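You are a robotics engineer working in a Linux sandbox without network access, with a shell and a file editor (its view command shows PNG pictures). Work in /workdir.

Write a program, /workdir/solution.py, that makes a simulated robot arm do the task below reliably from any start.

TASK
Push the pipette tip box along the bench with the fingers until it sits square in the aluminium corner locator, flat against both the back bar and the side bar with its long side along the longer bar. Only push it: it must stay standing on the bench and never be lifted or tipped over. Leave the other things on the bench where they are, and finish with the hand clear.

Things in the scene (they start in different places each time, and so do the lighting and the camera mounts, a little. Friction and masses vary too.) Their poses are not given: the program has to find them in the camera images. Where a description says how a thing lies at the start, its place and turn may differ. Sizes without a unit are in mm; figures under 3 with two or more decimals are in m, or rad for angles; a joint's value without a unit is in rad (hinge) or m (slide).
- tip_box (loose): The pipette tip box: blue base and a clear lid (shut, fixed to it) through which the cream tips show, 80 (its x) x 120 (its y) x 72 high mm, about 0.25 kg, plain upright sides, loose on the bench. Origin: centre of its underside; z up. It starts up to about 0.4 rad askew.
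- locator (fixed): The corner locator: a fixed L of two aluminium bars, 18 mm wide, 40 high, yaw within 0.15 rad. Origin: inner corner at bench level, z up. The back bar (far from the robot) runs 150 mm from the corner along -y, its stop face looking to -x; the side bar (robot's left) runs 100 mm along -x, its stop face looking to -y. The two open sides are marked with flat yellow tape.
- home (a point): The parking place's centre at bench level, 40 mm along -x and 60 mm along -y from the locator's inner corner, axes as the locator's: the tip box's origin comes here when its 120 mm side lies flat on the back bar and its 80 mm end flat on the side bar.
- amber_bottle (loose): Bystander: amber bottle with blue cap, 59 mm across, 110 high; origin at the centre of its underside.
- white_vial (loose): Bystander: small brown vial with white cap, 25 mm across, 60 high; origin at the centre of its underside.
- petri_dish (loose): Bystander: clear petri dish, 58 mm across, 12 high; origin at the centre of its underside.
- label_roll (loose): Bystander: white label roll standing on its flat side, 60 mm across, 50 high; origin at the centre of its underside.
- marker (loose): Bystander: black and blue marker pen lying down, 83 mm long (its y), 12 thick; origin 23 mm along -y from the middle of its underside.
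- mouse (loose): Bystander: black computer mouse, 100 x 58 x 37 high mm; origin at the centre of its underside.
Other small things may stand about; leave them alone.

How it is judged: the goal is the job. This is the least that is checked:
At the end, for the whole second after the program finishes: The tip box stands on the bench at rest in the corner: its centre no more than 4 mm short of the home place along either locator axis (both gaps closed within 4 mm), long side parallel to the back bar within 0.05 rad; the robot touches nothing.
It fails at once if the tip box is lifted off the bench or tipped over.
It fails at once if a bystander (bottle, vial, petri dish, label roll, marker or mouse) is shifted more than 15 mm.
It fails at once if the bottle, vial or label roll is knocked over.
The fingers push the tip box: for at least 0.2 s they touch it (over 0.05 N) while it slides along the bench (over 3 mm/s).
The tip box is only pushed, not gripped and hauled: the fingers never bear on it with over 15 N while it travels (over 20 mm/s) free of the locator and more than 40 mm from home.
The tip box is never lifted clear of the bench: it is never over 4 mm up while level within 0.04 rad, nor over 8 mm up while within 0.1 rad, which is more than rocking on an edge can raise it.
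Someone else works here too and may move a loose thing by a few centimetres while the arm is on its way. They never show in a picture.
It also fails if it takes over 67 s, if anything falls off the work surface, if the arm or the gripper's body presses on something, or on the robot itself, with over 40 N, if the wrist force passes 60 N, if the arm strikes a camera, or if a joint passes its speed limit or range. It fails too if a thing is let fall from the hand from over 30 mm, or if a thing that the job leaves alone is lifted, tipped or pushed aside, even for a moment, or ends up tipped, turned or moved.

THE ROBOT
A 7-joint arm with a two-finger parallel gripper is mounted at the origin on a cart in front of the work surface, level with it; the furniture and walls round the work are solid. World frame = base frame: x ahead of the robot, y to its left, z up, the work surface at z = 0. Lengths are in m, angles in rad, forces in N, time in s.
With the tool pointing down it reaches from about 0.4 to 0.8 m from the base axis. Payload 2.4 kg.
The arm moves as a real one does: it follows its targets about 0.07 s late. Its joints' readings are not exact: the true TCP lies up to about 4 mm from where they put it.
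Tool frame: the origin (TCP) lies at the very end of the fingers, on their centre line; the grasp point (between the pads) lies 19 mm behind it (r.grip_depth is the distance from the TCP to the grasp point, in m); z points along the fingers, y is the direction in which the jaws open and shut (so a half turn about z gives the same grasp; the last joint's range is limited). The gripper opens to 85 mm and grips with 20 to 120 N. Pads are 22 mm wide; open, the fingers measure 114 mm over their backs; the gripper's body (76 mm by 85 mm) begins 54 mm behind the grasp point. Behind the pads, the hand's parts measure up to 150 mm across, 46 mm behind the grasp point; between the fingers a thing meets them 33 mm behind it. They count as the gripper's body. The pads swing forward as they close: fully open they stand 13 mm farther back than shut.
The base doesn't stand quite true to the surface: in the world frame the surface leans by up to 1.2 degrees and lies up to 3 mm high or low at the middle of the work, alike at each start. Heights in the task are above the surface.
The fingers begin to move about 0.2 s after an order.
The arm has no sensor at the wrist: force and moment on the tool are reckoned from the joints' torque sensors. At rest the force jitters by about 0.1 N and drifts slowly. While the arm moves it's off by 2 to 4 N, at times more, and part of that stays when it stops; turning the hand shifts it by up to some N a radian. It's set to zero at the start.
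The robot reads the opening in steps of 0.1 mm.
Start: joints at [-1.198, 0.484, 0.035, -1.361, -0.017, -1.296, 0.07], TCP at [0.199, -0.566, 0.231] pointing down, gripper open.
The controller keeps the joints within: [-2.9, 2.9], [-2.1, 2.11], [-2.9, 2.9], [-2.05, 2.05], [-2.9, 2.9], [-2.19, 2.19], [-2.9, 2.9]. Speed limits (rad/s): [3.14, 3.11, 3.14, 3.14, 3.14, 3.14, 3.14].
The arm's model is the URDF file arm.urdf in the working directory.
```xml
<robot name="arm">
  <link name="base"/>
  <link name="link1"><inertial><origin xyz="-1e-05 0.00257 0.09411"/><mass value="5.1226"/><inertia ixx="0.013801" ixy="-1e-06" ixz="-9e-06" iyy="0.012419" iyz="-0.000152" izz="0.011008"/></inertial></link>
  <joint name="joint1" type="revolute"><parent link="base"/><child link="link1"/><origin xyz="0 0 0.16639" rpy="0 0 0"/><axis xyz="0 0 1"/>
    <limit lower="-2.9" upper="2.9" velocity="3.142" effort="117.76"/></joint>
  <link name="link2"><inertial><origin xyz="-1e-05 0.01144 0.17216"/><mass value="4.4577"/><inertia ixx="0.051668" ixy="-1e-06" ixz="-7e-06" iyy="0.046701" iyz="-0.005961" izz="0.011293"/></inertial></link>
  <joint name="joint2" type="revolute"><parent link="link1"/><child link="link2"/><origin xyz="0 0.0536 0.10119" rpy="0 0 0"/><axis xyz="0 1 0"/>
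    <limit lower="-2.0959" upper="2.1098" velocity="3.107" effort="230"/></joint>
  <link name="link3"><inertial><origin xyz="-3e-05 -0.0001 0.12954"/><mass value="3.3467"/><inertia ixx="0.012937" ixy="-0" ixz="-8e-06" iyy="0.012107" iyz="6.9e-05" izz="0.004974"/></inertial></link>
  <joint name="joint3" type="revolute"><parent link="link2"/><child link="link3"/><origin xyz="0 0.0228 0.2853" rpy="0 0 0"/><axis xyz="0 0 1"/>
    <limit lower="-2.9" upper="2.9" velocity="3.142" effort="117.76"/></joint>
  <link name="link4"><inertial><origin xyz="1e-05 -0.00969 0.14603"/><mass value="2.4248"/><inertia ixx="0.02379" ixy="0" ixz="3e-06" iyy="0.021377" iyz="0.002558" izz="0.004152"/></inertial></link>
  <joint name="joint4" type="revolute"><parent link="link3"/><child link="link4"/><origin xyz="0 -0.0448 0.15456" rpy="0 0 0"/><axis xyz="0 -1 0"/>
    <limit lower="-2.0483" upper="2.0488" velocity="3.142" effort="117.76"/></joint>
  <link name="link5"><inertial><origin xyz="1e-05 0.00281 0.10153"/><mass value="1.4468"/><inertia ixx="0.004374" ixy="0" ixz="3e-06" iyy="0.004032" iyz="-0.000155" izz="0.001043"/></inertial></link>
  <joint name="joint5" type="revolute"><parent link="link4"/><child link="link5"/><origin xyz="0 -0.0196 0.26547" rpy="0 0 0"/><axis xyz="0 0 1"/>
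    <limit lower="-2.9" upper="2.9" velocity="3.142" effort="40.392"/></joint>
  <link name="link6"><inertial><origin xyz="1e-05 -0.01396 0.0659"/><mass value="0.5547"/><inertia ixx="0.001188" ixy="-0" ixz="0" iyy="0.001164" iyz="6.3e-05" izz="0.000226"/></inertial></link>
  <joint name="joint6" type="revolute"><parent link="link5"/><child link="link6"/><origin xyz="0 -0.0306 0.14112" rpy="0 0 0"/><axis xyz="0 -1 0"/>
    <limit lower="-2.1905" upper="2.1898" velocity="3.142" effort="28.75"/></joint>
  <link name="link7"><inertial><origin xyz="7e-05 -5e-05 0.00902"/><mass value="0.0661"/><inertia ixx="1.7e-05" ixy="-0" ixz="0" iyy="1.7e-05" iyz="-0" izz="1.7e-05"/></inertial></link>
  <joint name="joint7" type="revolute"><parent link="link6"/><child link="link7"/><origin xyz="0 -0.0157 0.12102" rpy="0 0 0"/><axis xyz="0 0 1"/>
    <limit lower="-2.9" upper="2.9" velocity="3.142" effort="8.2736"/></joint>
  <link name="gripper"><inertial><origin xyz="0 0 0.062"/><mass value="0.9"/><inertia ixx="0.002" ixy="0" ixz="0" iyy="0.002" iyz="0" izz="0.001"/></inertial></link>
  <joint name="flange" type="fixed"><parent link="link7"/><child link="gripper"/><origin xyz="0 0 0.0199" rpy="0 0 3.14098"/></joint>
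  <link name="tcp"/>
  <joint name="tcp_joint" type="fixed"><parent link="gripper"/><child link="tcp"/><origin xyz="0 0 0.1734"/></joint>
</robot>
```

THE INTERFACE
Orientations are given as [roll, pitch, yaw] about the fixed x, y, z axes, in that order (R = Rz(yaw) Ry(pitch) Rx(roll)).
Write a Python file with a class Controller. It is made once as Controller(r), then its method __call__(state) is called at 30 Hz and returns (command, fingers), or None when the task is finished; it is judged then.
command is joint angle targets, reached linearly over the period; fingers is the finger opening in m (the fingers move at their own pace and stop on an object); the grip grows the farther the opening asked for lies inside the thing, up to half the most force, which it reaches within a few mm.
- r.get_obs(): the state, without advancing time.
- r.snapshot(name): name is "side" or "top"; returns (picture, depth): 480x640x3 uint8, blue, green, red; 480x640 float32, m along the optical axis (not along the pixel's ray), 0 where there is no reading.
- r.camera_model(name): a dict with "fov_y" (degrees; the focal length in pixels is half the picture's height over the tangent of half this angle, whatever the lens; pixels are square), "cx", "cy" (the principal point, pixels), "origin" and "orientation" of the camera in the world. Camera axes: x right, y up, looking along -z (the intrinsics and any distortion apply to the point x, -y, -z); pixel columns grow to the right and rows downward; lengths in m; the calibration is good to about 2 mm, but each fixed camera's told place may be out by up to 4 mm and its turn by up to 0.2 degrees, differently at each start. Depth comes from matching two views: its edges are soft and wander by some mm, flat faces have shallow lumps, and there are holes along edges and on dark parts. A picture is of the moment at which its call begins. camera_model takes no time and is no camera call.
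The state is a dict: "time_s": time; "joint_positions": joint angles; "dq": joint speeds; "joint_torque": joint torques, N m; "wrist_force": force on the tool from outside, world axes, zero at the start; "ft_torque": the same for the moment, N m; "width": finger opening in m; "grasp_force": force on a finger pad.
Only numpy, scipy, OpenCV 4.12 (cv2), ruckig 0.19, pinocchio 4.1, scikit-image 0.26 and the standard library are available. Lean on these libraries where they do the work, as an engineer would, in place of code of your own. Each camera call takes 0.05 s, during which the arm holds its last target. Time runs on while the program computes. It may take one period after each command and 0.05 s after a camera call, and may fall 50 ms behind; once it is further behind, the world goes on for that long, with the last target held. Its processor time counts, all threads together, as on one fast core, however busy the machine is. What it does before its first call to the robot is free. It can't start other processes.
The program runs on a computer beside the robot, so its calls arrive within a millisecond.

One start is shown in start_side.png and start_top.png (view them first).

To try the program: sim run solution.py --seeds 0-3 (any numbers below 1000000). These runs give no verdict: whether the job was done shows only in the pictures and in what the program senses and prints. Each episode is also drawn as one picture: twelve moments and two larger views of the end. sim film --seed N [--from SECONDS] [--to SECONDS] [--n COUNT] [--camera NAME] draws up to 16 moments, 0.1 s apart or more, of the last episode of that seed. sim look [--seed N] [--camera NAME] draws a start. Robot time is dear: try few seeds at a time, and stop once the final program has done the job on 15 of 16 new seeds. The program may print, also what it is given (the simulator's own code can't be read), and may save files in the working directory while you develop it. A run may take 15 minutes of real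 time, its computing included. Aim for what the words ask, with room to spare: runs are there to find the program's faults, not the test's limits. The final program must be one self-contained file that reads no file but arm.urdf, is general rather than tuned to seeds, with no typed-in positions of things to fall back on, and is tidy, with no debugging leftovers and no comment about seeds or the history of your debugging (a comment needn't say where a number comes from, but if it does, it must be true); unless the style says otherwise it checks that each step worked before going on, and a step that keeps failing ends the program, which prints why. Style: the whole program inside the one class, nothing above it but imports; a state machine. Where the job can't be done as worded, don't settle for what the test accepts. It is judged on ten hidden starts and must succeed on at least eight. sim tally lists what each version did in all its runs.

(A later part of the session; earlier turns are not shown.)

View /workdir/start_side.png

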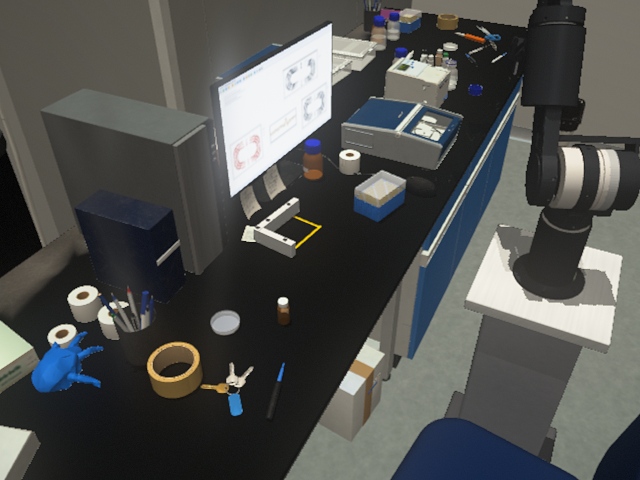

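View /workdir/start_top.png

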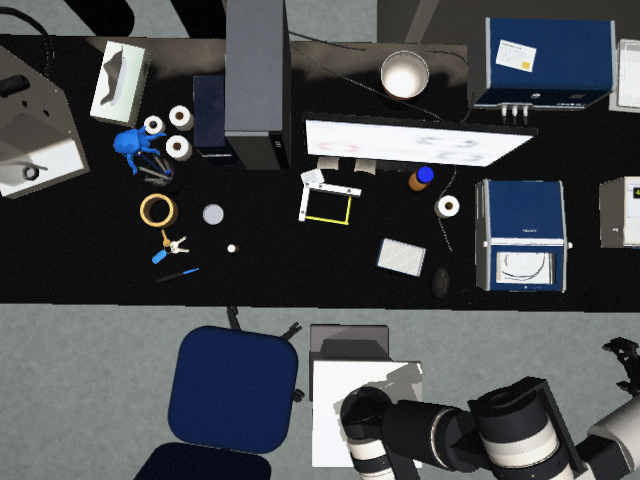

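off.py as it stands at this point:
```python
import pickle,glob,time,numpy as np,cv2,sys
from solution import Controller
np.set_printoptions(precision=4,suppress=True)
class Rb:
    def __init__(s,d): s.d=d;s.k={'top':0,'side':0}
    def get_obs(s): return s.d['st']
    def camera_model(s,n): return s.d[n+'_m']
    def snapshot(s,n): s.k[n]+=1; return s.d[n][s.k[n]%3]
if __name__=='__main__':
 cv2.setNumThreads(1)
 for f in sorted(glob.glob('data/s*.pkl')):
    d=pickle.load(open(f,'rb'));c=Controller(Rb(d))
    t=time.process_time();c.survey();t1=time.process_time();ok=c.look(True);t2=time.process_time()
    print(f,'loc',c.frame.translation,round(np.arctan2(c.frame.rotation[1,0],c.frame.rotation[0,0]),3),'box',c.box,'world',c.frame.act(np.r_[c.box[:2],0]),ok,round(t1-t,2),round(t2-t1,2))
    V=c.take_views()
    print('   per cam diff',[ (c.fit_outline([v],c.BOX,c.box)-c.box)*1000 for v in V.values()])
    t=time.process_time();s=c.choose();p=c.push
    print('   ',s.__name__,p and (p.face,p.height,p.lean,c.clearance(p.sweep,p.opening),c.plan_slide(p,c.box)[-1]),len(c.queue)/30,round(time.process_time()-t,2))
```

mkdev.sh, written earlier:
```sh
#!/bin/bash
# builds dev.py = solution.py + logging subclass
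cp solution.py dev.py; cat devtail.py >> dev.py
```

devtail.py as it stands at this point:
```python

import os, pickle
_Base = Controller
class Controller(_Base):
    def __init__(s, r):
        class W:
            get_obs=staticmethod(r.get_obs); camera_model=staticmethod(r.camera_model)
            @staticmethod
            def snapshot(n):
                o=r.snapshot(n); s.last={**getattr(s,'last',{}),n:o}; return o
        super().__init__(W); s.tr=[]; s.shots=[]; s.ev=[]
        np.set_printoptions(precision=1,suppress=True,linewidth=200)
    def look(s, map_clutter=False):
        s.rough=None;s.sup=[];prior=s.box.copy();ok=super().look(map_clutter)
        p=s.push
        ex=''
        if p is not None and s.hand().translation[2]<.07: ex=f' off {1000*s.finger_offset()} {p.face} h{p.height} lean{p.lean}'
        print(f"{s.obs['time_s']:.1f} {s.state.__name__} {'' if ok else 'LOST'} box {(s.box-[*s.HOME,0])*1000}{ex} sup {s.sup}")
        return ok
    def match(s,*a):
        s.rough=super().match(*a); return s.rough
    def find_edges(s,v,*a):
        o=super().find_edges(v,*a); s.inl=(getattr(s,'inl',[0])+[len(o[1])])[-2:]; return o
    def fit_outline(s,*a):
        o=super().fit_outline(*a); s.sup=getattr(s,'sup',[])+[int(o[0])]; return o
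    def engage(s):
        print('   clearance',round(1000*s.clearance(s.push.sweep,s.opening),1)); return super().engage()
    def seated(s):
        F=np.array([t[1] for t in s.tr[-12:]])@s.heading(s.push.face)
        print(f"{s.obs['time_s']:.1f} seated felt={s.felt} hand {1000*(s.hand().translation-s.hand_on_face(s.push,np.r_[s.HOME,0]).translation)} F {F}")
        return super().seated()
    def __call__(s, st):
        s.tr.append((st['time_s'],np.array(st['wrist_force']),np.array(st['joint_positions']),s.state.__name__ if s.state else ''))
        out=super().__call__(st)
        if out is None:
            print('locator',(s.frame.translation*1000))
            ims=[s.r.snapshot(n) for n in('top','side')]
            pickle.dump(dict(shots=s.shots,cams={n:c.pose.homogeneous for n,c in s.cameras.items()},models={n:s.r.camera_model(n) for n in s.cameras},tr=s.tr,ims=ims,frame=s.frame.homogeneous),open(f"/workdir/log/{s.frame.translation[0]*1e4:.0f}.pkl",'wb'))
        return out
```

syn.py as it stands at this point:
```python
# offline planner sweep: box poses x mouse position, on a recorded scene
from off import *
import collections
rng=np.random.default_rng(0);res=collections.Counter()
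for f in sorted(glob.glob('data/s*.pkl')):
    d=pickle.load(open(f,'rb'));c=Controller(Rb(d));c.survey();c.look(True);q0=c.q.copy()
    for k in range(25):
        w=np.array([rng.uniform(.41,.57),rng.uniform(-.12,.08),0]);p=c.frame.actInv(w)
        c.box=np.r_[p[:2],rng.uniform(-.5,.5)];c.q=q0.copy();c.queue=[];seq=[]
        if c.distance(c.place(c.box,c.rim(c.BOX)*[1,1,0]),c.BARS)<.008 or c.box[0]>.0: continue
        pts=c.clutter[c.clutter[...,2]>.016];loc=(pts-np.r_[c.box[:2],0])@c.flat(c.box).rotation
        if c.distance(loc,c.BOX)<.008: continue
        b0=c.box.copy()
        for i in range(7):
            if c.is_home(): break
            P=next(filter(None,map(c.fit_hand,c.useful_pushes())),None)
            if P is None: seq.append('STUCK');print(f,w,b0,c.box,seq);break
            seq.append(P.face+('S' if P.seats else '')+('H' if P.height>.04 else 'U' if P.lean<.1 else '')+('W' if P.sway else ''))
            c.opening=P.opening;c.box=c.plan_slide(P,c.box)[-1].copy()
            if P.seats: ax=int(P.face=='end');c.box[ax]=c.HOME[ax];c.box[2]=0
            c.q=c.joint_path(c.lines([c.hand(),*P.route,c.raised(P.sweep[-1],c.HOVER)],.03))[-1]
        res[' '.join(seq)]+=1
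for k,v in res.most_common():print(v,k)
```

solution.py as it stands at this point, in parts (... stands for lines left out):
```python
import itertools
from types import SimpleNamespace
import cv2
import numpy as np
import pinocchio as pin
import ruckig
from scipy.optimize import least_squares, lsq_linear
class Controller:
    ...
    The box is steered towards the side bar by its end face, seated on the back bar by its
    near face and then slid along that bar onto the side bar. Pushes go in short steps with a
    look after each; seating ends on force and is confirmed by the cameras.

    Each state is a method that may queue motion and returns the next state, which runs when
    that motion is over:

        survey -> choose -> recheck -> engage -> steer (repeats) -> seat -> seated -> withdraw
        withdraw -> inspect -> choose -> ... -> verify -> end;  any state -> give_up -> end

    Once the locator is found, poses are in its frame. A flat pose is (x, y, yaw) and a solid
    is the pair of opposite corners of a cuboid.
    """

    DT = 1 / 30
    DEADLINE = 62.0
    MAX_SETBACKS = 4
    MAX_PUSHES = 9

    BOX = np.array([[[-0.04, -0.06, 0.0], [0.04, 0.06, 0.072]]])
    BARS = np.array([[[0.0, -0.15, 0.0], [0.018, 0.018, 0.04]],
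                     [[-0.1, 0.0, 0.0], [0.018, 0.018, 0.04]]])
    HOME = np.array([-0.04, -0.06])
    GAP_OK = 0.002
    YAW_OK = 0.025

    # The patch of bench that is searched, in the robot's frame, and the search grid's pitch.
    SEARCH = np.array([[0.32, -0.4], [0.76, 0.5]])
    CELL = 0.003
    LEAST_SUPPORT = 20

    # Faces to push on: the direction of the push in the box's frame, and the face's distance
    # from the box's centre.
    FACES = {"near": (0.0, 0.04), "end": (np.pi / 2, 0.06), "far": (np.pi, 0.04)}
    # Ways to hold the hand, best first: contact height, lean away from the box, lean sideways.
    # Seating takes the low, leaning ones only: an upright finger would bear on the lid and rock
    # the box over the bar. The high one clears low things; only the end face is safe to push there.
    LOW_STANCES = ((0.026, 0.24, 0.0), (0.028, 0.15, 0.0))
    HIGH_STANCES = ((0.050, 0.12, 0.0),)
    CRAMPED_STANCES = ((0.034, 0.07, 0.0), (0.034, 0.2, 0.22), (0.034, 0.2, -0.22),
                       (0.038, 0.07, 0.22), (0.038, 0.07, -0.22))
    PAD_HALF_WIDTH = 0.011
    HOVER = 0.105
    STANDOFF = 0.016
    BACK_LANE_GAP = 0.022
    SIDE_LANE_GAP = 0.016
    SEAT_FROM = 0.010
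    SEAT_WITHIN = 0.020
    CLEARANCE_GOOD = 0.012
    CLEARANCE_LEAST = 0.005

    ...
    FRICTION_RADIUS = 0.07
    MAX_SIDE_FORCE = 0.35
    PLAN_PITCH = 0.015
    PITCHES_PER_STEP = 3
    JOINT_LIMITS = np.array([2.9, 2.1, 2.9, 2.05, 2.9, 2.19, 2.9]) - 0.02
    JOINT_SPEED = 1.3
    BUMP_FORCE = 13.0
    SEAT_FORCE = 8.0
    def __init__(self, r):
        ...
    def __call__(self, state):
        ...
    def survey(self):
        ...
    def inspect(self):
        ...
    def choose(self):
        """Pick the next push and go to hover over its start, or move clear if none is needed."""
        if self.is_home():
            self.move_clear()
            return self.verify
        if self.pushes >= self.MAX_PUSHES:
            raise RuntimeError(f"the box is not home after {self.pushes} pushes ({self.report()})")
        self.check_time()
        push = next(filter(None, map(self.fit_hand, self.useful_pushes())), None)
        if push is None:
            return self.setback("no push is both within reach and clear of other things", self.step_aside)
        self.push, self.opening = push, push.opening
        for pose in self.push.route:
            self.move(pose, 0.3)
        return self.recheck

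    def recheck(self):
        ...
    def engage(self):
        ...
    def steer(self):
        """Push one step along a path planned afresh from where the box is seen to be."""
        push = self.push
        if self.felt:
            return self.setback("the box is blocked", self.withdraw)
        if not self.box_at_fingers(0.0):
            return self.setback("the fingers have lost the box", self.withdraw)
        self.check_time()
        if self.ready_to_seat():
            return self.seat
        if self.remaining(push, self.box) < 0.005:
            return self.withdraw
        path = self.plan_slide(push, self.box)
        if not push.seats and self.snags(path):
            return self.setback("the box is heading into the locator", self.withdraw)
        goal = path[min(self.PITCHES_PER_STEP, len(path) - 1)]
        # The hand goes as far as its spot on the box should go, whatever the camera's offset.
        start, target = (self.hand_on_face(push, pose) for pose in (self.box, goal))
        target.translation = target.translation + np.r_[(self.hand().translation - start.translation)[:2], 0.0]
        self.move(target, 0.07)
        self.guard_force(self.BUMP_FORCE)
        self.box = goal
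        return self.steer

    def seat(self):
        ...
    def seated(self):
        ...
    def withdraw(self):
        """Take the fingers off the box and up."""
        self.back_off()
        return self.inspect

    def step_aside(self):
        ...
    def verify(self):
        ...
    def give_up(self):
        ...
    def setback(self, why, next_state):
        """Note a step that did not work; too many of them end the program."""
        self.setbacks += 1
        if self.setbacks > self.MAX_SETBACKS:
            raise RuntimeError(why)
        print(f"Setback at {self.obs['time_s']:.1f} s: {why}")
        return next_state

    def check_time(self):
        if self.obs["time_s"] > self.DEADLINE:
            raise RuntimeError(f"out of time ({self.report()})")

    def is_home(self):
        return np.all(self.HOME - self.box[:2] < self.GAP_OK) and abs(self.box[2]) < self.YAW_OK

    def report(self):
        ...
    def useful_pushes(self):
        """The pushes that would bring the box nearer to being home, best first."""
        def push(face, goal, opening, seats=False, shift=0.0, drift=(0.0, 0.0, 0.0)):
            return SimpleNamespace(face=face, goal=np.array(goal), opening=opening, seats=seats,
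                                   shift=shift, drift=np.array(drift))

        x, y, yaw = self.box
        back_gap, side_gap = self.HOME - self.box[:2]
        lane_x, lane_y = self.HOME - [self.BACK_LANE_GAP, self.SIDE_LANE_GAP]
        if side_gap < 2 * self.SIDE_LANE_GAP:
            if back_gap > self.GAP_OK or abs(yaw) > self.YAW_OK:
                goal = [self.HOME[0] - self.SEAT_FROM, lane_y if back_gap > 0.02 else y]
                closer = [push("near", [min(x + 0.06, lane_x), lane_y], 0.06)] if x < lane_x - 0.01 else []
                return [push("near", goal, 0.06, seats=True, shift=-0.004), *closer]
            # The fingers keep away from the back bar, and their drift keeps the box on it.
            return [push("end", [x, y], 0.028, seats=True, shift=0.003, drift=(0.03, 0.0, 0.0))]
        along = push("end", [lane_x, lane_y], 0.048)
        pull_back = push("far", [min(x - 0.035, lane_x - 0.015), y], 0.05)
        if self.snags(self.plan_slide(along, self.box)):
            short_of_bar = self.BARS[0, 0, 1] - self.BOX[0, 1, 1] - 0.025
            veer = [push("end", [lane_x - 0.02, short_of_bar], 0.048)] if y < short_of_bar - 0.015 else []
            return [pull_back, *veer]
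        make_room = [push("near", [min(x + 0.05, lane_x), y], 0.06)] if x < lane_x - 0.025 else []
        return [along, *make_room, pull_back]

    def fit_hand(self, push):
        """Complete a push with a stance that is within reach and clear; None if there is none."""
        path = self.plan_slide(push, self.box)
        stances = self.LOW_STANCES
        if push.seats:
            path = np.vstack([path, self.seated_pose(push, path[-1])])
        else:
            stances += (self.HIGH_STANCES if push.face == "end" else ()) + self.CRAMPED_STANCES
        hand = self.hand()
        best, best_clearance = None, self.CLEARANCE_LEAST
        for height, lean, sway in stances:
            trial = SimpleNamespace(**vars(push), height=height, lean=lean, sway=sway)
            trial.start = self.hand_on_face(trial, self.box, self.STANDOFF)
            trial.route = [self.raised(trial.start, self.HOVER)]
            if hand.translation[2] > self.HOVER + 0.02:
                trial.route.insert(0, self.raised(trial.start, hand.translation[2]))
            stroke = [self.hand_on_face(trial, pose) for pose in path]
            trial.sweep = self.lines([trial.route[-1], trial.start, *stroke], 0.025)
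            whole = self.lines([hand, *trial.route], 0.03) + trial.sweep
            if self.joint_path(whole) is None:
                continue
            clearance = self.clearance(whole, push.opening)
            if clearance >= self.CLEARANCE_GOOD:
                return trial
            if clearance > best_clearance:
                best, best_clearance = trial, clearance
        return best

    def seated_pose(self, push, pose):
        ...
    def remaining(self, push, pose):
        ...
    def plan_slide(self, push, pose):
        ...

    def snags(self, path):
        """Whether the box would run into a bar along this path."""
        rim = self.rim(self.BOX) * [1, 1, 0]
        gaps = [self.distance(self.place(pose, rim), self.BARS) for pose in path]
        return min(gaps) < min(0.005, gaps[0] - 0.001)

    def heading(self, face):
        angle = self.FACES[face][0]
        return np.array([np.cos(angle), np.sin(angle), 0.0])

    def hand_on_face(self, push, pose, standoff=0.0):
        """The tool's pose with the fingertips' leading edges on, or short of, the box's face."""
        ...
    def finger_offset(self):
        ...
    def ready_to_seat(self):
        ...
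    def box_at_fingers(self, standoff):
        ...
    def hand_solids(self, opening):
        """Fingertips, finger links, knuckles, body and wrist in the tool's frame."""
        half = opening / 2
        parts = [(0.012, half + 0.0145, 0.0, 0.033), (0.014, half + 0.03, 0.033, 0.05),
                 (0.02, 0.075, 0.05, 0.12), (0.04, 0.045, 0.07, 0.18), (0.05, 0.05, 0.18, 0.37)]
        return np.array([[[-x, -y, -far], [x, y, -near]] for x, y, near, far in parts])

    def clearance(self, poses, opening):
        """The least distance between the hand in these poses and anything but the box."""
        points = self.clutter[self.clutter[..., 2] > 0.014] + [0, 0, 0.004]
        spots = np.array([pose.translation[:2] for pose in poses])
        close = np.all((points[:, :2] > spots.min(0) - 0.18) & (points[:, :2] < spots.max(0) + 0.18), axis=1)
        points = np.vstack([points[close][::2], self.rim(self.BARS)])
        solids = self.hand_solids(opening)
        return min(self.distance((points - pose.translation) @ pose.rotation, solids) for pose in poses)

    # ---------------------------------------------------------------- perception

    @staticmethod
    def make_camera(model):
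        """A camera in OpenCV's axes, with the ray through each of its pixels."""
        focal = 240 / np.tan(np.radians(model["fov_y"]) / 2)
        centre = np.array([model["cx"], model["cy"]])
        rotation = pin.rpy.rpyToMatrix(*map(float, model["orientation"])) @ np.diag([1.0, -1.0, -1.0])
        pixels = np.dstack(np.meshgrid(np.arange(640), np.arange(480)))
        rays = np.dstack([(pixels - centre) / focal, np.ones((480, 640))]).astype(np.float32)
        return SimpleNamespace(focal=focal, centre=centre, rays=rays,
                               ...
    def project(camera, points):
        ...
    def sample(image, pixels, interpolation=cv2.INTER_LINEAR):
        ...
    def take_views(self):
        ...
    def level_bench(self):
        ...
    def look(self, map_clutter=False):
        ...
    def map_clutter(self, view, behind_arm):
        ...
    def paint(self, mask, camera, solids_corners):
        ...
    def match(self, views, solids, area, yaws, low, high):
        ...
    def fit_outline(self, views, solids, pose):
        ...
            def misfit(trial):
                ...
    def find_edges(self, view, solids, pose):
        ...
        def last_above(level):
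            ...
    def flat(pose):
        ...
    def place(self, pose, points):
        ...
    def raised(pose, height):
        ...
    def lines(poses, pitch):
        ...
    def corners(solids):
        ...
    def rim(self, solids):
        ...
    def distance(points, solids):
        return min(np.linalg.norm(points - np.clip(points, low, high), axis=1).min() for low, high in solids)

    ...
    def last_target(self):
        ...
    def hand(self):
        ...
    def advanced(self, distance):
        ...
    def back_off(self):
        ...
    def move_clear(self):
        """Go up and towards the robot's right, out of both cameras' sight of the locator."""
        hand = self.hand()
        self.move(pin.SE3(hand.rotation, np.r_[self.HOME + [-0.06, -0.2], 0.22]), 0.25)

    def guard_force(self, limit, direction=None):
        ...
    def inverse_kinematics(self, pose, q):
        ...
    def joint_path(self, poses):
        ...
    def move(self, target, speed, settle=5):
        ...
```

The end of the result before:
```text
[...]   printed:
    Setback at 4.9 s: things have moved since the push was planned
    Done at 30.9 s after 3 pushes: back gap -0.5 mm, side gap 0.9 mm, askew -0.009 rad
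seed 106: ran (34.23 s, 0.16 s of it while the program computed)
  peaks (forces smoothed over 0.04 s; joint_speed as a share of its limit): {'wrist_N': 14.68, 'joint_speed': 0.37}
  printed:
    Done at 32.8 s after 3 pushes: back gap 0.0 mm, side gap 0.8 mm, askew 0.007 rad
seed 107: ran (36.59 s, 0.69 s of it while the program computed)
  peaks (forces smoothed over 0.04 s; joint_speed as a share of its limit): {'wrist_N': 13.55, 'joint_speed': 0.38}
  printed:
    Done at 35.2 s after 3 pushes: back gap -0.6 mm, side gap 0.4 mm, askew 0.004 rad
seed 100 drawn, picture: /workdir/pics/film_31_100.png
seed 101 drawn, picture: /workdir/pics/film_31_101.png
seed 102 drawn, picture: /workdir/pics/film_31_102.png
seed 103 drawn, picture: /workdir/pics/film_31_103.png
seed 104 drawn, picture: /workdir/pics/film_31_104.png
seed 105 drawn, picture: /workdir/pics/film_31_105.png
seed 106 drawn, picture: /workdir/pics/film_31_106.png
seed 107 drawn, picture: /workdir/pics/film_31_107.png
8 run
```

```bash
cd /workdir; cat >> devtail.py <<'E'
    def fit_hand(s,p):
        o=super().fit_hand(p); print('   try',p.face,p.goal*1000,o and (o.height,o.lean,o.sway))
        if o is None: pickle.dump(dict(box=s.box,clutter=s.clutter,frame=s.frame.homogeneous,q=s.q,st=s.obs,ims=s.last,top_m=s.r.camera_model('top'),side_m=s.r.camera_model('side')),open('/workdir/log/stuck.pkl','wb'))
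        return o
E
rm log/*; ./mkdev.sh; sim run dev.py --seeds 100,103
```

View /workdir/pics/film_31_103.png

```text
seed 100: ran (63.55 s, 0.18 s of it while the program computed)
  peaks (forces smoothed over 0.04 s; joint_speed as a share of its limit): {'wrist_N': 13.78, 'joint_speed': 0.37}
  printed:
    0.1 inspect  box [-133.6  -94.1 -153.5] sup [187, 187]
       try end [-62. -76.] (0.026, 0.24, 0.0)
    4.8 recheck  box [-133.6  -94.2 -152.9] sup [187, 187]
       clearance 64.9
    6.8 engage  box [-133.4  -94.2 -148.7] off [16.  -0.6] end h0.026 lean0.24 sup [143, 143]
    7.7 steer  box [-133.4  -94.1 -149. ] off [-2.  -0.5] end h0.026 lean0.24 sup [136, 136]
    8.9 steer  box [-114.8  -59.7 -168.6] off [-7.  1.] end h0.026 lean0.24 sup [128, 128]
    10.2 steer  box [-93.3 -14.5  -9.9] off [-5.2  2.9] end h0.026 lean0.24 sup [124, 124]
    11.7 inspect  box [-93.2 -15.   -8.2] sup [165, 165]
       try near [-50. -76.] (0.028, 0.15, 0.0)
    14.6 recheck  box [-93.5 -14.9  -8.3] sup [135, 135]
       clearance 23.2
    16.6 engage  box [-93.1 -14.9  -1. ] off [16.1 -0.5] near h0.028 lean0.15 sup [116, 116]
    17.5 steer  box [-93.1 -14.9  -2. ] off [-1.9 -0.3] near h0.028 lean0.15 sup [101, 101]
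    18.6 steer  box [-54.2 -12.9   9.9] off [-4.5  2.3] near h0.028 lean0.15 sup [76, 76]
    19.8 steer  box [-10.7 -14.3  22.1] off [-5.   2.8] near h0.028 lean0.15 sup [30, 29]
    20.9 seated felt=True hand [  7.2 -18.2  -0.1] F [ 0.   0.1 -0.  -0.7  0.  -0.   0.2  0.6 -2.3 -4.2 -6.1 -7.8]
    22.3 inspect  box [  0.3 -13.8 -16.5] sup [55, 55]
       try end [-39.7 -73.8] (0.028, 0.15, 0.0)
    24.5 recheck  box [  0.7 -15.   -7. ] sup [97, 97]
       clearance 14.5
    26.4 engage  box [  0.7 -13.2  -3.8] off [16.6 -1.6] end h0.028 lean0.15 sup [61, 69]
    29.4 seated felt=True hand [ 0.   9.6 -0. ] F [ 0.3  0.5  0.6  0.9  0.8  0.5  0.3  0.5 -4.7 -7.3 -7.8 -8.8]
    30.9 inspect  box [ 0.8 -2.3 -3.5] sup [79, 79]
       try end [-39.2 -62.3] (0.028, 0.15, 0.0)
    31.6 recheck  box [ 0.8 -2.3 -3. ] sup [81, 79]
       clearance 13.9
    33.5 engage  box [ 1.  -5.   2.5] off [13.3 -0.6] end h0.028 lean0.15 sup [59, 58]
    35.8 seated felt=True hand [ 1.4 10.8 -0. ] F [ 0.6  1.2  1.   1.   1.4 -0.2 -4.3 -5.8 -5.8 -6.6 -7.2 -8.1]
    37.1 inspect  box [ 0.8 -2.3 -3.1] sup [81, 83]
       try end [-39.2 -62.3] (0.028, 0.15, 0.0)
    38.0 recheck  box [ 0.8 -2.2 -4.1] sup [80, 79]
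       clearance 13.9
    39.8 engage  box [ 0.9 -4.8  2. ] off [13.5 -0.5] end h0.028 lean0.15 sup [57, 57]
    42.0 seated felt=True hand [ 1.4  8.9 -0. ] F [ 0.1 -0.2 -0.1  0.   0.1  0.1  0.5  0.1  0.7 -1.9 -5.3 -7.2]
    43.4 inspect  box [ 0.8 -2.3 -3.8] sup [80, 79]
       try end [-39.2 -62.3] (0.028, 0.15, 0.0)
    44.1 recheck  box [ 0.8 -2.3 -3. ] sup [80, 80]
       clearance 13.9
    46.0 engage  box [ 0.9 -4.9  2.2] off [13.3 -0.6] end h0.028 lean0.15 sup [58, 57]
    48.3 seated felt=True hand [ 1.4 11.3 -0. ] F [-0.2 -0.1  0.8  0.8 -0.2 -4.5 -4.8 -5.4 -6.7 -7.4 -7.7 -8.7]
    49.7 inspect  box [ 0.8 -2.2 -3.5] sup [80, 79]
       try end [-39.2 -62.2] (0.028, 0.15, 0.0)
    50.5 recheck  box [ 0.8 -2.3 -3.5] sup [82, 82]
       clearance 13.9
    52.4 engage  box [ 1.  -4.8  2.3] off [13.4 -0.6] end h0.028 lean0.15 sup [56, 56]
    54.5 seated felt=True hand [ 1.4  9.  -0. ] F [-0.  -0.2 -0.7 -0.5  0.2 -0.1 -0.5 -0.9 -0.9 -3.  -6.8 -7.7]
    55.9 inspect  box [ 0.8 -2.3 -3.1] sup [79, 79]
       try end [-39.2 -62.3] (0.028, 0.15, 0.0)
    56.6 recheck  box [ 0.8 -2.3 -3.3] sup [81, 80]
       clearance 13.9
    58.5 engage  box [ 0.9 -4.9  2.6] off [13.4 -0.6] end h0.028 lean0.15 sup [58, 56]
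    60.6 seated felt=True hand [ 1.4  8.9 -0. ] F [ 0.1 -0.2  0.7  0.4  0.4  0.4  0.5  0.7  0.4 -2.2 -6.1 -8.1]
    62.0 inspect  box [ 0.8 -2.3 -3.3] sup [80, 79]
    Giving up at 62.0 s: out of time (back gap -0.8 mm, side gap 2.3 mm, askew -0.003 rad)
    locator [589.3 178.1  -2. ]
seed 103: ran (17.31 s, 2.31 s of it while the program computed)
  peaks (forces smoothed over 0.04 s; joint_speed as a share of its limit): {'wrist_N': 1.2, 'joint_speed': 0.38}; upsets: ['tip_box was moved 18 mm at 3.7 s']
  printed:
    0.1 inspect  box [ -53.1 -198.2  -84.8] sup [159, 159]
       try end [-62. -76.] None
       try near [ -62.  -258.2] (0.026, 0.24, 0.0)
    5.5 recheck  box [ -52.7 -215.9  -86.6] sup [122, 122]
    Setback at 5.5 s: things have moved since the push was planned
       try end [-62. -76.] None
       try near [ -62.  -275.9] (0.026, 0.24, 0.0)
    6.5 recheck  box [ -52.8 -216.   -87.7] sup [123, 123]
       clearance 19.1
    8.4 engage  box [ -52.2 -215.9  -74.2] off [16.5 -0.7] near h0.026 lean0.24 sup [102, 101]
    9.4 steer  box [ -52.2 -215.8  -74.5] off [-1.5 -0.4] near h0.026 lean0.24 sup [99, 99]
    10.3 steer  box [ -22.6 -214.3   22. ] off [-2.1  0.5] near h0.026 lean0.24 sup [105, 104]
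    11.9 inspect  box [ -23.  -214.2   12.8] sup [120, 120]
       try end [-62. -76.] None
       try far [ -98.  -274.2] None
    Setback at 11.9 s: no push is both within reach and clear of other things
    13.4 inspect  box [ -23.  -214.4   13. ] sup [110, 110]
       try end [-62. -76.] None
       try far [ -98.  -274.4] None
    Setback at 13.4 s: no push is both within reach and clear of other things
    14.4 inspect  box [ -23.  -214.4   12.8] sup [109, 109]
       try end [-62. -76.] None
       try far [ -98.  -274.4] None
    Setback at 14.4 s: no push is both within reach and clear of other things
    15.4 inspect  box [ -23.  -214.3   12.7] sup [110, 110]
       try end [-62. -76.] None
       try far [ -98.  -274.3] None
    Giving up at 15.4 s: no push is both within reach and clear of other things
    locator [647.5 172.9  -1.5]
seed 100 drawn, picture: /workdir/pics/film_33_100.png
seed 103 drawn, picture: /workdir/pics/film_33_103.png
2 run
```

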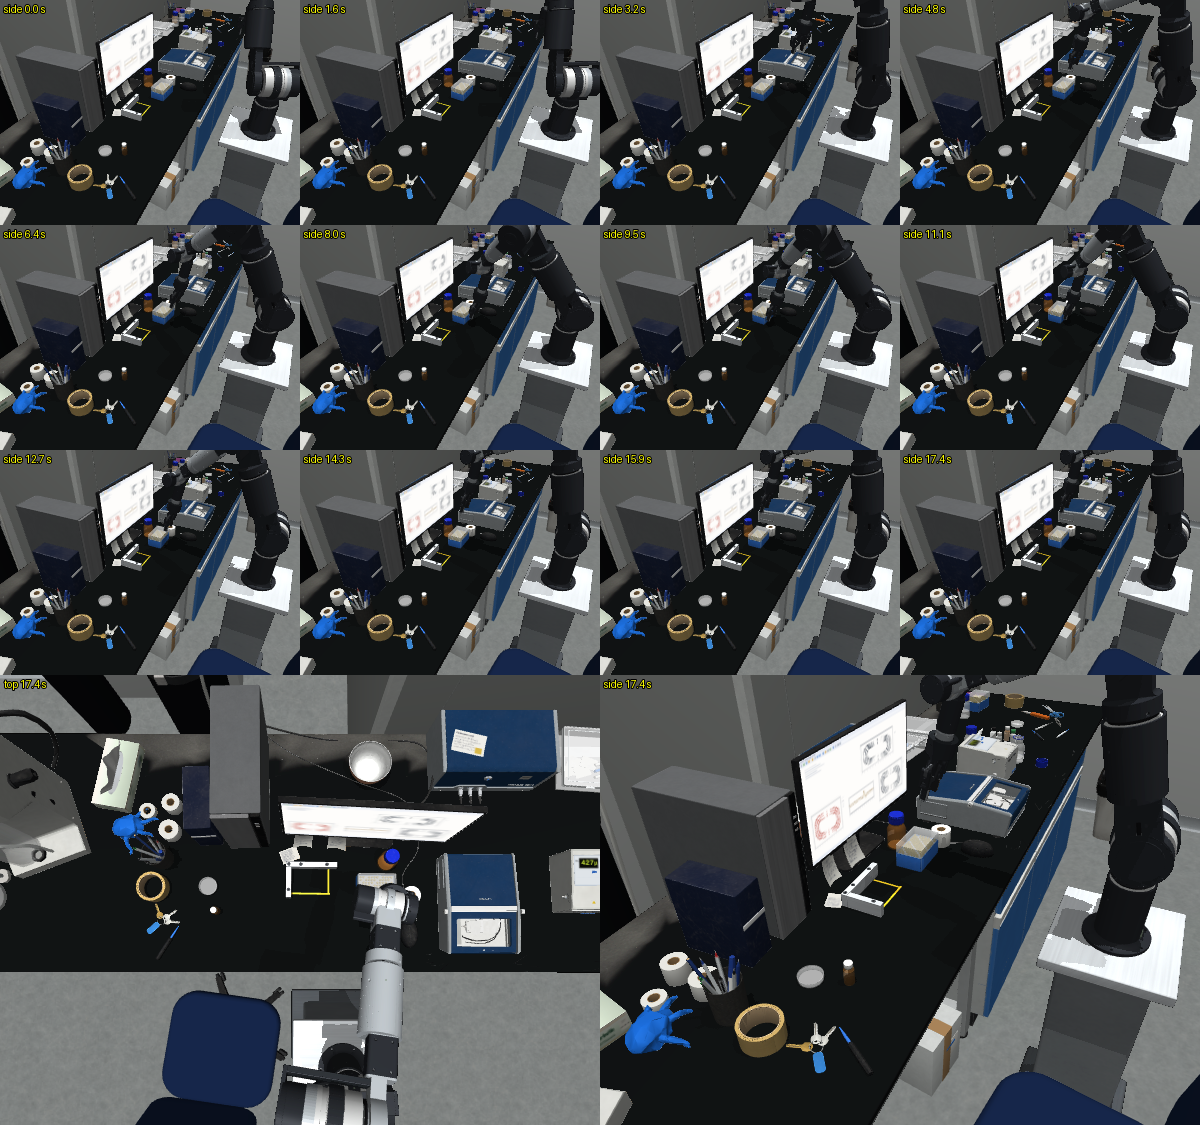

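```bash
cd /workdir; sim look --seed 103 --camera top; cat > st.py <<'E'
from off import *
import pinocchio as pin
d=pickle.load(open('log/stuck.pkl','rb'));C=d['clutter'];P=C[C[...,2]>.014]
H=np.zeros((150,200));i=((.1-P[:,0])/.002).astype(int);j=((-.1-P[:,1])/.002).astype(int);ok=(i>=0)&(i<150)&(j>=0)&(j<200);np.maximum.at(H,(i[ok],j[ok]),P[ok,2])
h=cv2.resize(cv2.applyColorMap(np.clip(H/.12*255,0,255).astype(np.uint8),20),None,fx=5,fy=5,interpolation=0)
c=Controller.__new__(Controller)
for b in (d['box'],np.array([-.0931,-.2582,-.085]),np.array([-.0928,-.276,-.088])):
  p=c.place(b,c.corners(c.BOX)[0][[0,2,6,4]]);cv2.polylines(h,[np.int32(np.c_[(-.1-p[:,1]),(.1-p[:,0])]/.0004)],True,(255,255,255))
cv2.imwrite('z.png',h)
R=P[(P[:,1]<-.33)&(P[:,1]>-.45)&(P[:,0]>-.13)&(P[:,0]<-.02)];print(np.percentile(R[:,2],[50,90,100]),R[:,1].max())
E
python3 st.py; ls -t pics | head -2
```

View /workdir/z.png

```text
picture: /workdir/pics/look_1.png
[0.0396 0.0456 0.0475] -0.34682095
look_1.png
film_33_103.png
```

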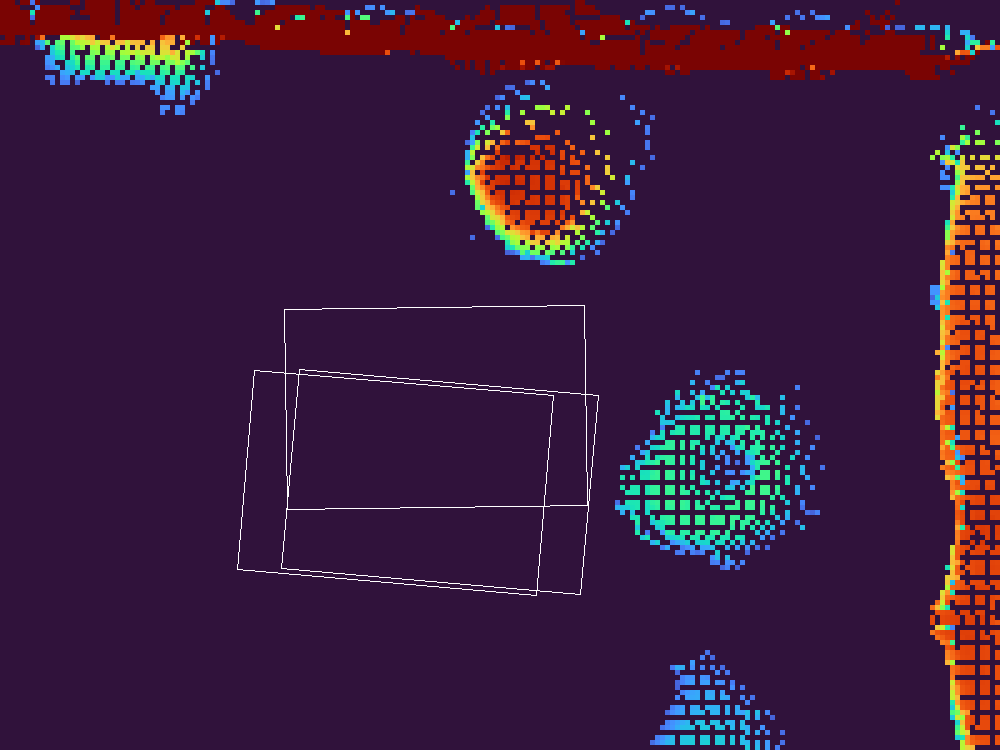

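```bash
cd /workdir; python3 - <<'E'
s=open('solution.py').read()
def rep(a,b):
    global s
    assert s.count(a)==1,a
    s=s.replace(a,b)
rep("DEADLINE = 62.0","TIME_LIMIT = 66.0")
rep("GAP_OK = 0.002\n","GAP_OK = 0.0025\n")
rep("HIGH_STANCES = ((0.050, 0.12, 0.0),)","HIGH_STANCES = ((0.050, 0.12, 0.0), (0.062, 0.05, 0.0))")
rep("The high one clears low things; only the end face is safe to push there.","The high ones pass over low things, and suit only the end face,\n    # from which the box is hardest to tip.")
rep('''        survey -> choose -> recheck -> engage -> steer (repeats) -> seat -> seated -> withdraw
        withdraw -> inspect -> choose -> ... -> verify -> end;  any state -> give_up -> end
''','''        survey -> inspect -> choose -> recheck -> engage -> steer (repeats) -> seat -> seated
        -> withdraw -> inspect again or, after the last seating, verify -> end

    A step that fails is a setback, which leads back to an earlier state or, after too many,
    to give_up.
''')
rep('''        self.check_time()
        push = next''','''        self.check_time(needed=10.0)
        push = next''')
rep("        self.check_time()\n","        self.check_time(needed=7.0)\n")
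rep('''    def check_time(self):
        if self.obs["time_s"] > self.DEADLINE:''','''    def check_time(self, needed):
        if self.obs["time_s"] + needed > self.TIME_LIMIT:''')
rep('''        if not push.seats and self.snags(path):
            return self.setback("the box is heading into the locator", self.withdraw)
''','''        if self.grazes(path) or (not push.seats and self.snags(path)):
            return self.setback("the box is heading into something", self.withdraw)
''')
rep('''        """Take the fingers off the box and up."""
        self.back_off()
''','''        """Take the fingers off the box and up, and right away if that was the last seating."""
        self.back_off()
        if self.push.seats and self.push.face == "end":
            self.move_clear()
            return self.verify
''')
rep('''        return [along, *make_room, pull_back]''','''        ahead = push("end", [x - 0.01, min(y + 0.07, lane_y)], 0.048)
        return [along, ahead, *make_room, pull_back]''')
rep('''        stances = self.LOW_STANCES
''','''        if self.grazes(path):
            return None
        stances = self.LOW_STANCES
''')
rep('''    def heading(self''','''    def grazes(self, path):
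        """Whether the box would close in on a bystander along this path."""
        points = self.clutter_near(path[:, :2])
        gaps = [self.distance((points - frame.translation) @ frame.rotation, self.BOX)
                for frame in map(self.flat, path)]
        return min(gaps) < min(0.010, gaps[0] - 0.003)

    def heading(self''')
a=s.index("    def clearance(");b=s.index("    # ---------------------------------------------------------------- perception")
s=s[:a]+'''    def clearance(self, poses, opening):
        """The least room between the hand in these poses and anything but the box.

        Sideways room from loose things counts for less: the cameras place them less surely that way.
        """
        loose = self.clutter_near(np.array([pose.translation[:2] for pose in poses])) + [0, 0, 0.004]
        solids = self.hand_solids(opening)
        return min(self.distance((points - pose.translation) @ pose.rotation * weights, solids * weights)
                   for points, weights in ((loose, [0.65, 0.65, 1]), (self.rim(self.BARS), 1)) for pose in poses)

    def clutter_near(self, spots):
        points = self.clutter[self.clutter[..., 2] > 0.014]
        return points[np.all((points[:, :2] > spots.min(0) - 0.18) & (points[:, :2] < spots.max(0) + 0.18), axis=1)]

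'''+s[b:]
rep('''        return min(np.linalg.norm(points - np.clip(points, low, high), axis=1).min() for low, high in solids)''','''        return min(np.linalg.norm(points - np.clip(points, low, high), axis=1).min(initial=1.0)
                   for low, high in solids)''')
rep('''        """Go up and towards the robot's right, out of both cameras' sight of the locator."""
        hand = self.hand()
        self.move(pin.SE3(hand.rotation, np.r_[self.HOME + [-0.06, -0.2], 0.22]), 0.25)
''','''        """Go up and towards the robot's right, out of both cameras' sight of the box."""
        hand = self.hand()
        upright = pin.rpy.rpyToMatrix(np.pi, 0.0, pin.rpy.matrixToRpy(hand.rotation)[2])
        self.move(self.raised(hand, self.CLEAR_HEIGHT), 0.3, settle=0)
        self.move(pin.SE3(upright, np.r_[self.box[:2] + [-0.03, -0.22], self.CLEAR_HEIGHT]), 0.3)
''')
rep("    HOVER = 0.105\n","    HOVER = 0.105\n    CLEAR_HEIGHT = 0.2\n")
open('solution.py','w').write(s)
s=open('devtail.py').read()
s=s.replace("        return super().seated()","""        pickle.dump(dict(ims=[s.r.snapshot(n) for n in('top','side')],cams={n:c.pose.homogeneous for n,c in s.cameras.items()},models={n:s.r.camera_model(n) for n in s.cameras},box=s.seated_pose(s.push,s.box)),open(f"/workdir/log/seat{s.frame.translation[0]*1e4:.0f}{s.push.face}.pkl",'wb'))
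        return super().seated()""")
open('devtail.py','w').write(s)
s=open('syn.py').read()
s=s.replace("rng.uniform(-.12,.08)","rng.uniform(-.15,.08)").replace("'H' if","'T' if P.height>.06 else 'H' if")
s=s.replace("c.HOVER)],.03))[-1]","c.HOVER)],.03))[-1];c.push=P;c.move_clear();c.queue=[]")
open('syn.py','w').write(s)
E
OMP_NUM_THREADS=1 python3 syn.py; rm log/*; ./mkdev.sh; sim run dev.py --seeds 100,103
```

```text
data/s1_940.pkl [ 0.5618 -0.0442  0.    ] [-0.0093 -0.3078  0.2577] [-0.0093 -0.3078  0.2577] ['STUCK']
data/s2_942.pkl [ 0.561  -0.1208  0.    ] [-0.0527 -0.3075  0.3648] [-0.0527 -0.3075  0.3648] ['STUCK']
data/s2_942.pkl [ 0.5692 -0.0773  0.    ] [-0.0423 -0.2644 -0.3173] [-0.0254 -0.235  -0.0471] ['endUW', 'STUCK']
data/s5_979.pkl [ 0.5261 -0.131   0.    ] [-0.0527 -0.3516 -0.1473] [-0.0527 -0.3516 -0.1473] ['STUCK']
data/s5_979.pkl [ 0.5297 -0.1301  0.    ] [-0.0491 -0.3505 -0.0741] [-0.0491 -0.3505 -0.0741] ['STUCK']
data/s5_979.pkl [ 0.5522 -0.0048  0.    ] [-0.0352 -0.224  -0.1436] [-0.0352 -0.224  -0.1436] ['STUCK']
data/s6_982.pkl [ 0.5599 -0.0608  0.    ] [-0.049  -0.3047 -0.3352] [-0.049  -0.3047 -0.3352] ['STUCK']
data/s6_982.pkl [ 0.5144 -0.0928  0.    ] [-0.0977 -0.3315  0.4343] [-0.062  -0.3062  0.1138] ['near', 'STUCK']
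data/s7_985.pkl [ 0.5533 -0.1109  0.    ] [-0.0206 -0.3374 -0.3502] [-0.0206 -0.3374 -0.3502] ['STUCK']
110 end nearS endS
23 endT nearS endS
13 far end nearS endS
8 endH nearS endS
7 STUCK
7 endUW nearS endS
4 farU end nearS endS
3 farUW end nearS endS
2 end nearU nearS endS
2 endUW farUW end nearS endS
1 endH farU end nearS endS
1 endW farU end nearS endS
1 endUW STUCK
1 endT farU end nearS endS
1 near STUCK
seed 100: ran (34.7 s, 0.2 s of it while the program computed)
  peaks (forces smoothed over 0.04 s; joint_speed as a share of its limit): {'wrist_N': 14.05, 'joint_speed': 0.37}
  printed:
    0.0 inspect  box [-133.5  -94.1 -152.1] sup [187, 187]
       try end [-62. -76.] (0.026, 0.24, 0.0)
    4.9 recheck  box [-133.5  -94.2 -152.5] sup [187, 187]
       clearance 57.5
    6.9 engage  box [-133.3  -94.2 -149.3] off [16.  -0.4] end h0.026 lean0.24 sup [143, 143]
    7.8 steer  box [-133.4  -94.2 -149.7] off [-2.1 -0.3] end h0.026 lean0.24 sup [136, 136]
    9.0 steer  box [-114.7  -59.8 -171.3] off [-7.1  1.3] end h0.026 lean0.24 sup [129, 129]
    10.3 steer  box [-93.  -14.6  -8.9] off [-5.4  3.1] end h0.026 lean0.24 sup [125, 125]
    11.8 inspect  box [-92.8 -15.1  -7.6] sup [165, 165]
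       try near [-50. -76.] (0.028, 0.15, 0.0)
    14.7 recheck  box [-93.2 -14.9  -7.5] sup [134, 135]
       clearance 23.2
    16.6 engage  box [-92.7 -15.   -0.5] off [16.2 -0.3] near h0.028 lean0.15 sup [115, 115]
    17.5 steer  box [-92.7 -15.1  -1. ] off [-1.8 -0.3] near h0.028 lean0.15 sup [97, 98]
    18.7 steer  box [-54.1 -12.6  10.1] off [-4.5  2.5] near h0.028 lean0.15 sup [76, 76]
    19.8 steer  box [-10.7 -14.2  21.7] off [-5.1  3.3] near h0.028 lean0.15 sup [30, 30]
    20.9 seated felt=True hand [  7.2 -18.4  -0.1] F [ 0.1 -0.  -0.7 -0.  -0.   0.2  0.6  0.6 -1.4 -4.4 -6.1 -7.7]
    22.5 inspect  box [  0.3 -13.7 -15.9] sup [53, 53]
       try end [-39.7 -73.7] (0.028, 0.15, 0.0)
    24.7 recheck  box [  0.7 -14.7  -7.2] sup [97, 97]
       clearance 14.5
    26.5 engage  box [  0.8 -13.1  -2.7] off [16.6 -1.6] end h0.028 lean0.15 sup [53, 68]
    29.5 seated felt=True hand [ 0.1  9.7 -0. ] F [ 0.4  0.6  0.5  0.8  0.5  0.2  0.5  0.  -3.8 -6.6 -7.2 -8.5]
    33.2 verify  box [ 0.8 -1.  -5.3] sup [100, 101]
    Done at 33.2 s after 3 pushes: back gap -0.8 mm, side gap 1.0 mm, askew -0.005 rad
    locator [589.2 178.1  -2. ]
seed 103: ran (41.62 s, 1.15 s of it while the program computed)
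  peaks (forces smoothed over 0.04 s; joint_speed as a share of its limit): {'wrist_N': 15.77, 'joint_speed': 0.34}; upsets: ['tip_box was moved 18 mm at 3.9 s']
  printed:
    0.0 inspect  box [ -53.3 -198.   -85.6] sup [158, 158]
       try end [-62. -76.] None
       try end [-103.3 -188. ] (0.062, 0.05, 0.0)
    5.5 recheck  box [ -53.3 -215.6  -91.2] sup [137, 137]
    Setback at 5.5 s: things have moved since the push was planned
       try end [-62. -76.] None
       try end [-103.3 -205.6] (0.062, 0.05, 0.0)
    6.4 recheck  box [ -53.2 -215.7  -87.9] sup [152, 152]
       clearance 6.7
    7.7 engage  box [ -53.3 -215.4  -89.4] off [16.2 -0.2] end h0.062 lean0.05 sup [134, 134]
    8.7 steer  box [ -52.1 -205.2  -92.1] off [ 8.5 -0.2] end h0.062 lean0.05 sup [131, 131]
    9.8 steer  box [ -60.2 -160.4  -18. ] off [ 8.6 -0.9] end h0.062 lean0.05 sup [131, 131]
    10.6 steer  box [ -62.6 -145.1    0.4] off [ 9.1 -1.1] end h0.062 lean0.05 sup [133, 133]
    12.0 inspect  box [ -62.4 -145.4    0.8] sup [147, 147]
       try end [-62. -76.] (0.026, 0.24, 0.0)
    13.0 recheck  box [ -62.3 -146.1    2.4] sup [166, 166]
       clearance 12.2
    15.0 engage  box [ -62.3 -145.2    7.7] off [16.1 -0.7] end h0.026 lean0.24 sup [135, 135]
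    15.9 steer  box [ -62.3 -135.3    6.8] off [ 8.  -0.6] end h0.026 lean0.24 sup [133, 133]
    17.1 steer  box [-47.3 -91.  -15.6] off [7.5 0.2] end h0.026 lean0.24 sup [132, 132]
    18.2 steer  box [-34.  -53.7 -30.4] off [7.4 1.1] end h0.026 lean0.24 sup [113, 113]
    19.3 steer  box [-22.8 -15.1   3.4] off [8.3 0.7] end h0.026 lean0.24 sup [63, 63]
    20.8 inspect  box [-22.8 -15.7   4.2] sup [98, 98]
       try near [-50. -76.] (0.026, 0.24, 0.0)
    23.2 recheck  box [-22.8 -15.7   1.1] sup [66, 67]
       clearance 21.5
    25.2 engage  box [-22.5 -15.9   5.5] off [16.3 -0.2] near h0.026 lean0.24 sup [47, 47]
    28.5 seated felt=True hand [  4.7 -16.   -0. ] F [ -1.2  -1.8  -2.4  -1.8  -1.7  -1.2  -1.7  -2.6  -4.   -6.5  -8.8 -10.9]
    30.0 inspect  box [  1.  -15.5 -14.7] sup [68, 17]
       try end [-39.  -75.5] (0.028, 0.15, 0.0)
    32.4 recheck  box [  1.1 -15.7 -13.1] sup [103, 104]
       clearance 14.4
    34.2 engage  box [  1.1 -15.  -10.2] off [16.5 -0.5] end h0.028 lean0.15 sup [72, 72]
    36.5 seated felt=True hand [ 0.6 -2.9 -0. ] F [-2.4 -2.2 -2.5 -2.  -2.1 -5.2 -6.  -6.  -7.5 -7.8 -8.7 -9.5]
    40.1 verify  box [ 1.1 -0.9 -6.6] sup [103, 103]
    Done at 40.1 s after 4 pushes: back gap -1.1 mm, side gap 0.9 mm, askew -0.007 rad
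    locator [647.4 173.   -1.6]
seed 100 drawn, picture: /workdir/pics/film_35_100.png
seed 103 drawn, picture: /workdir/pics/film_35_103.png
2 run
```

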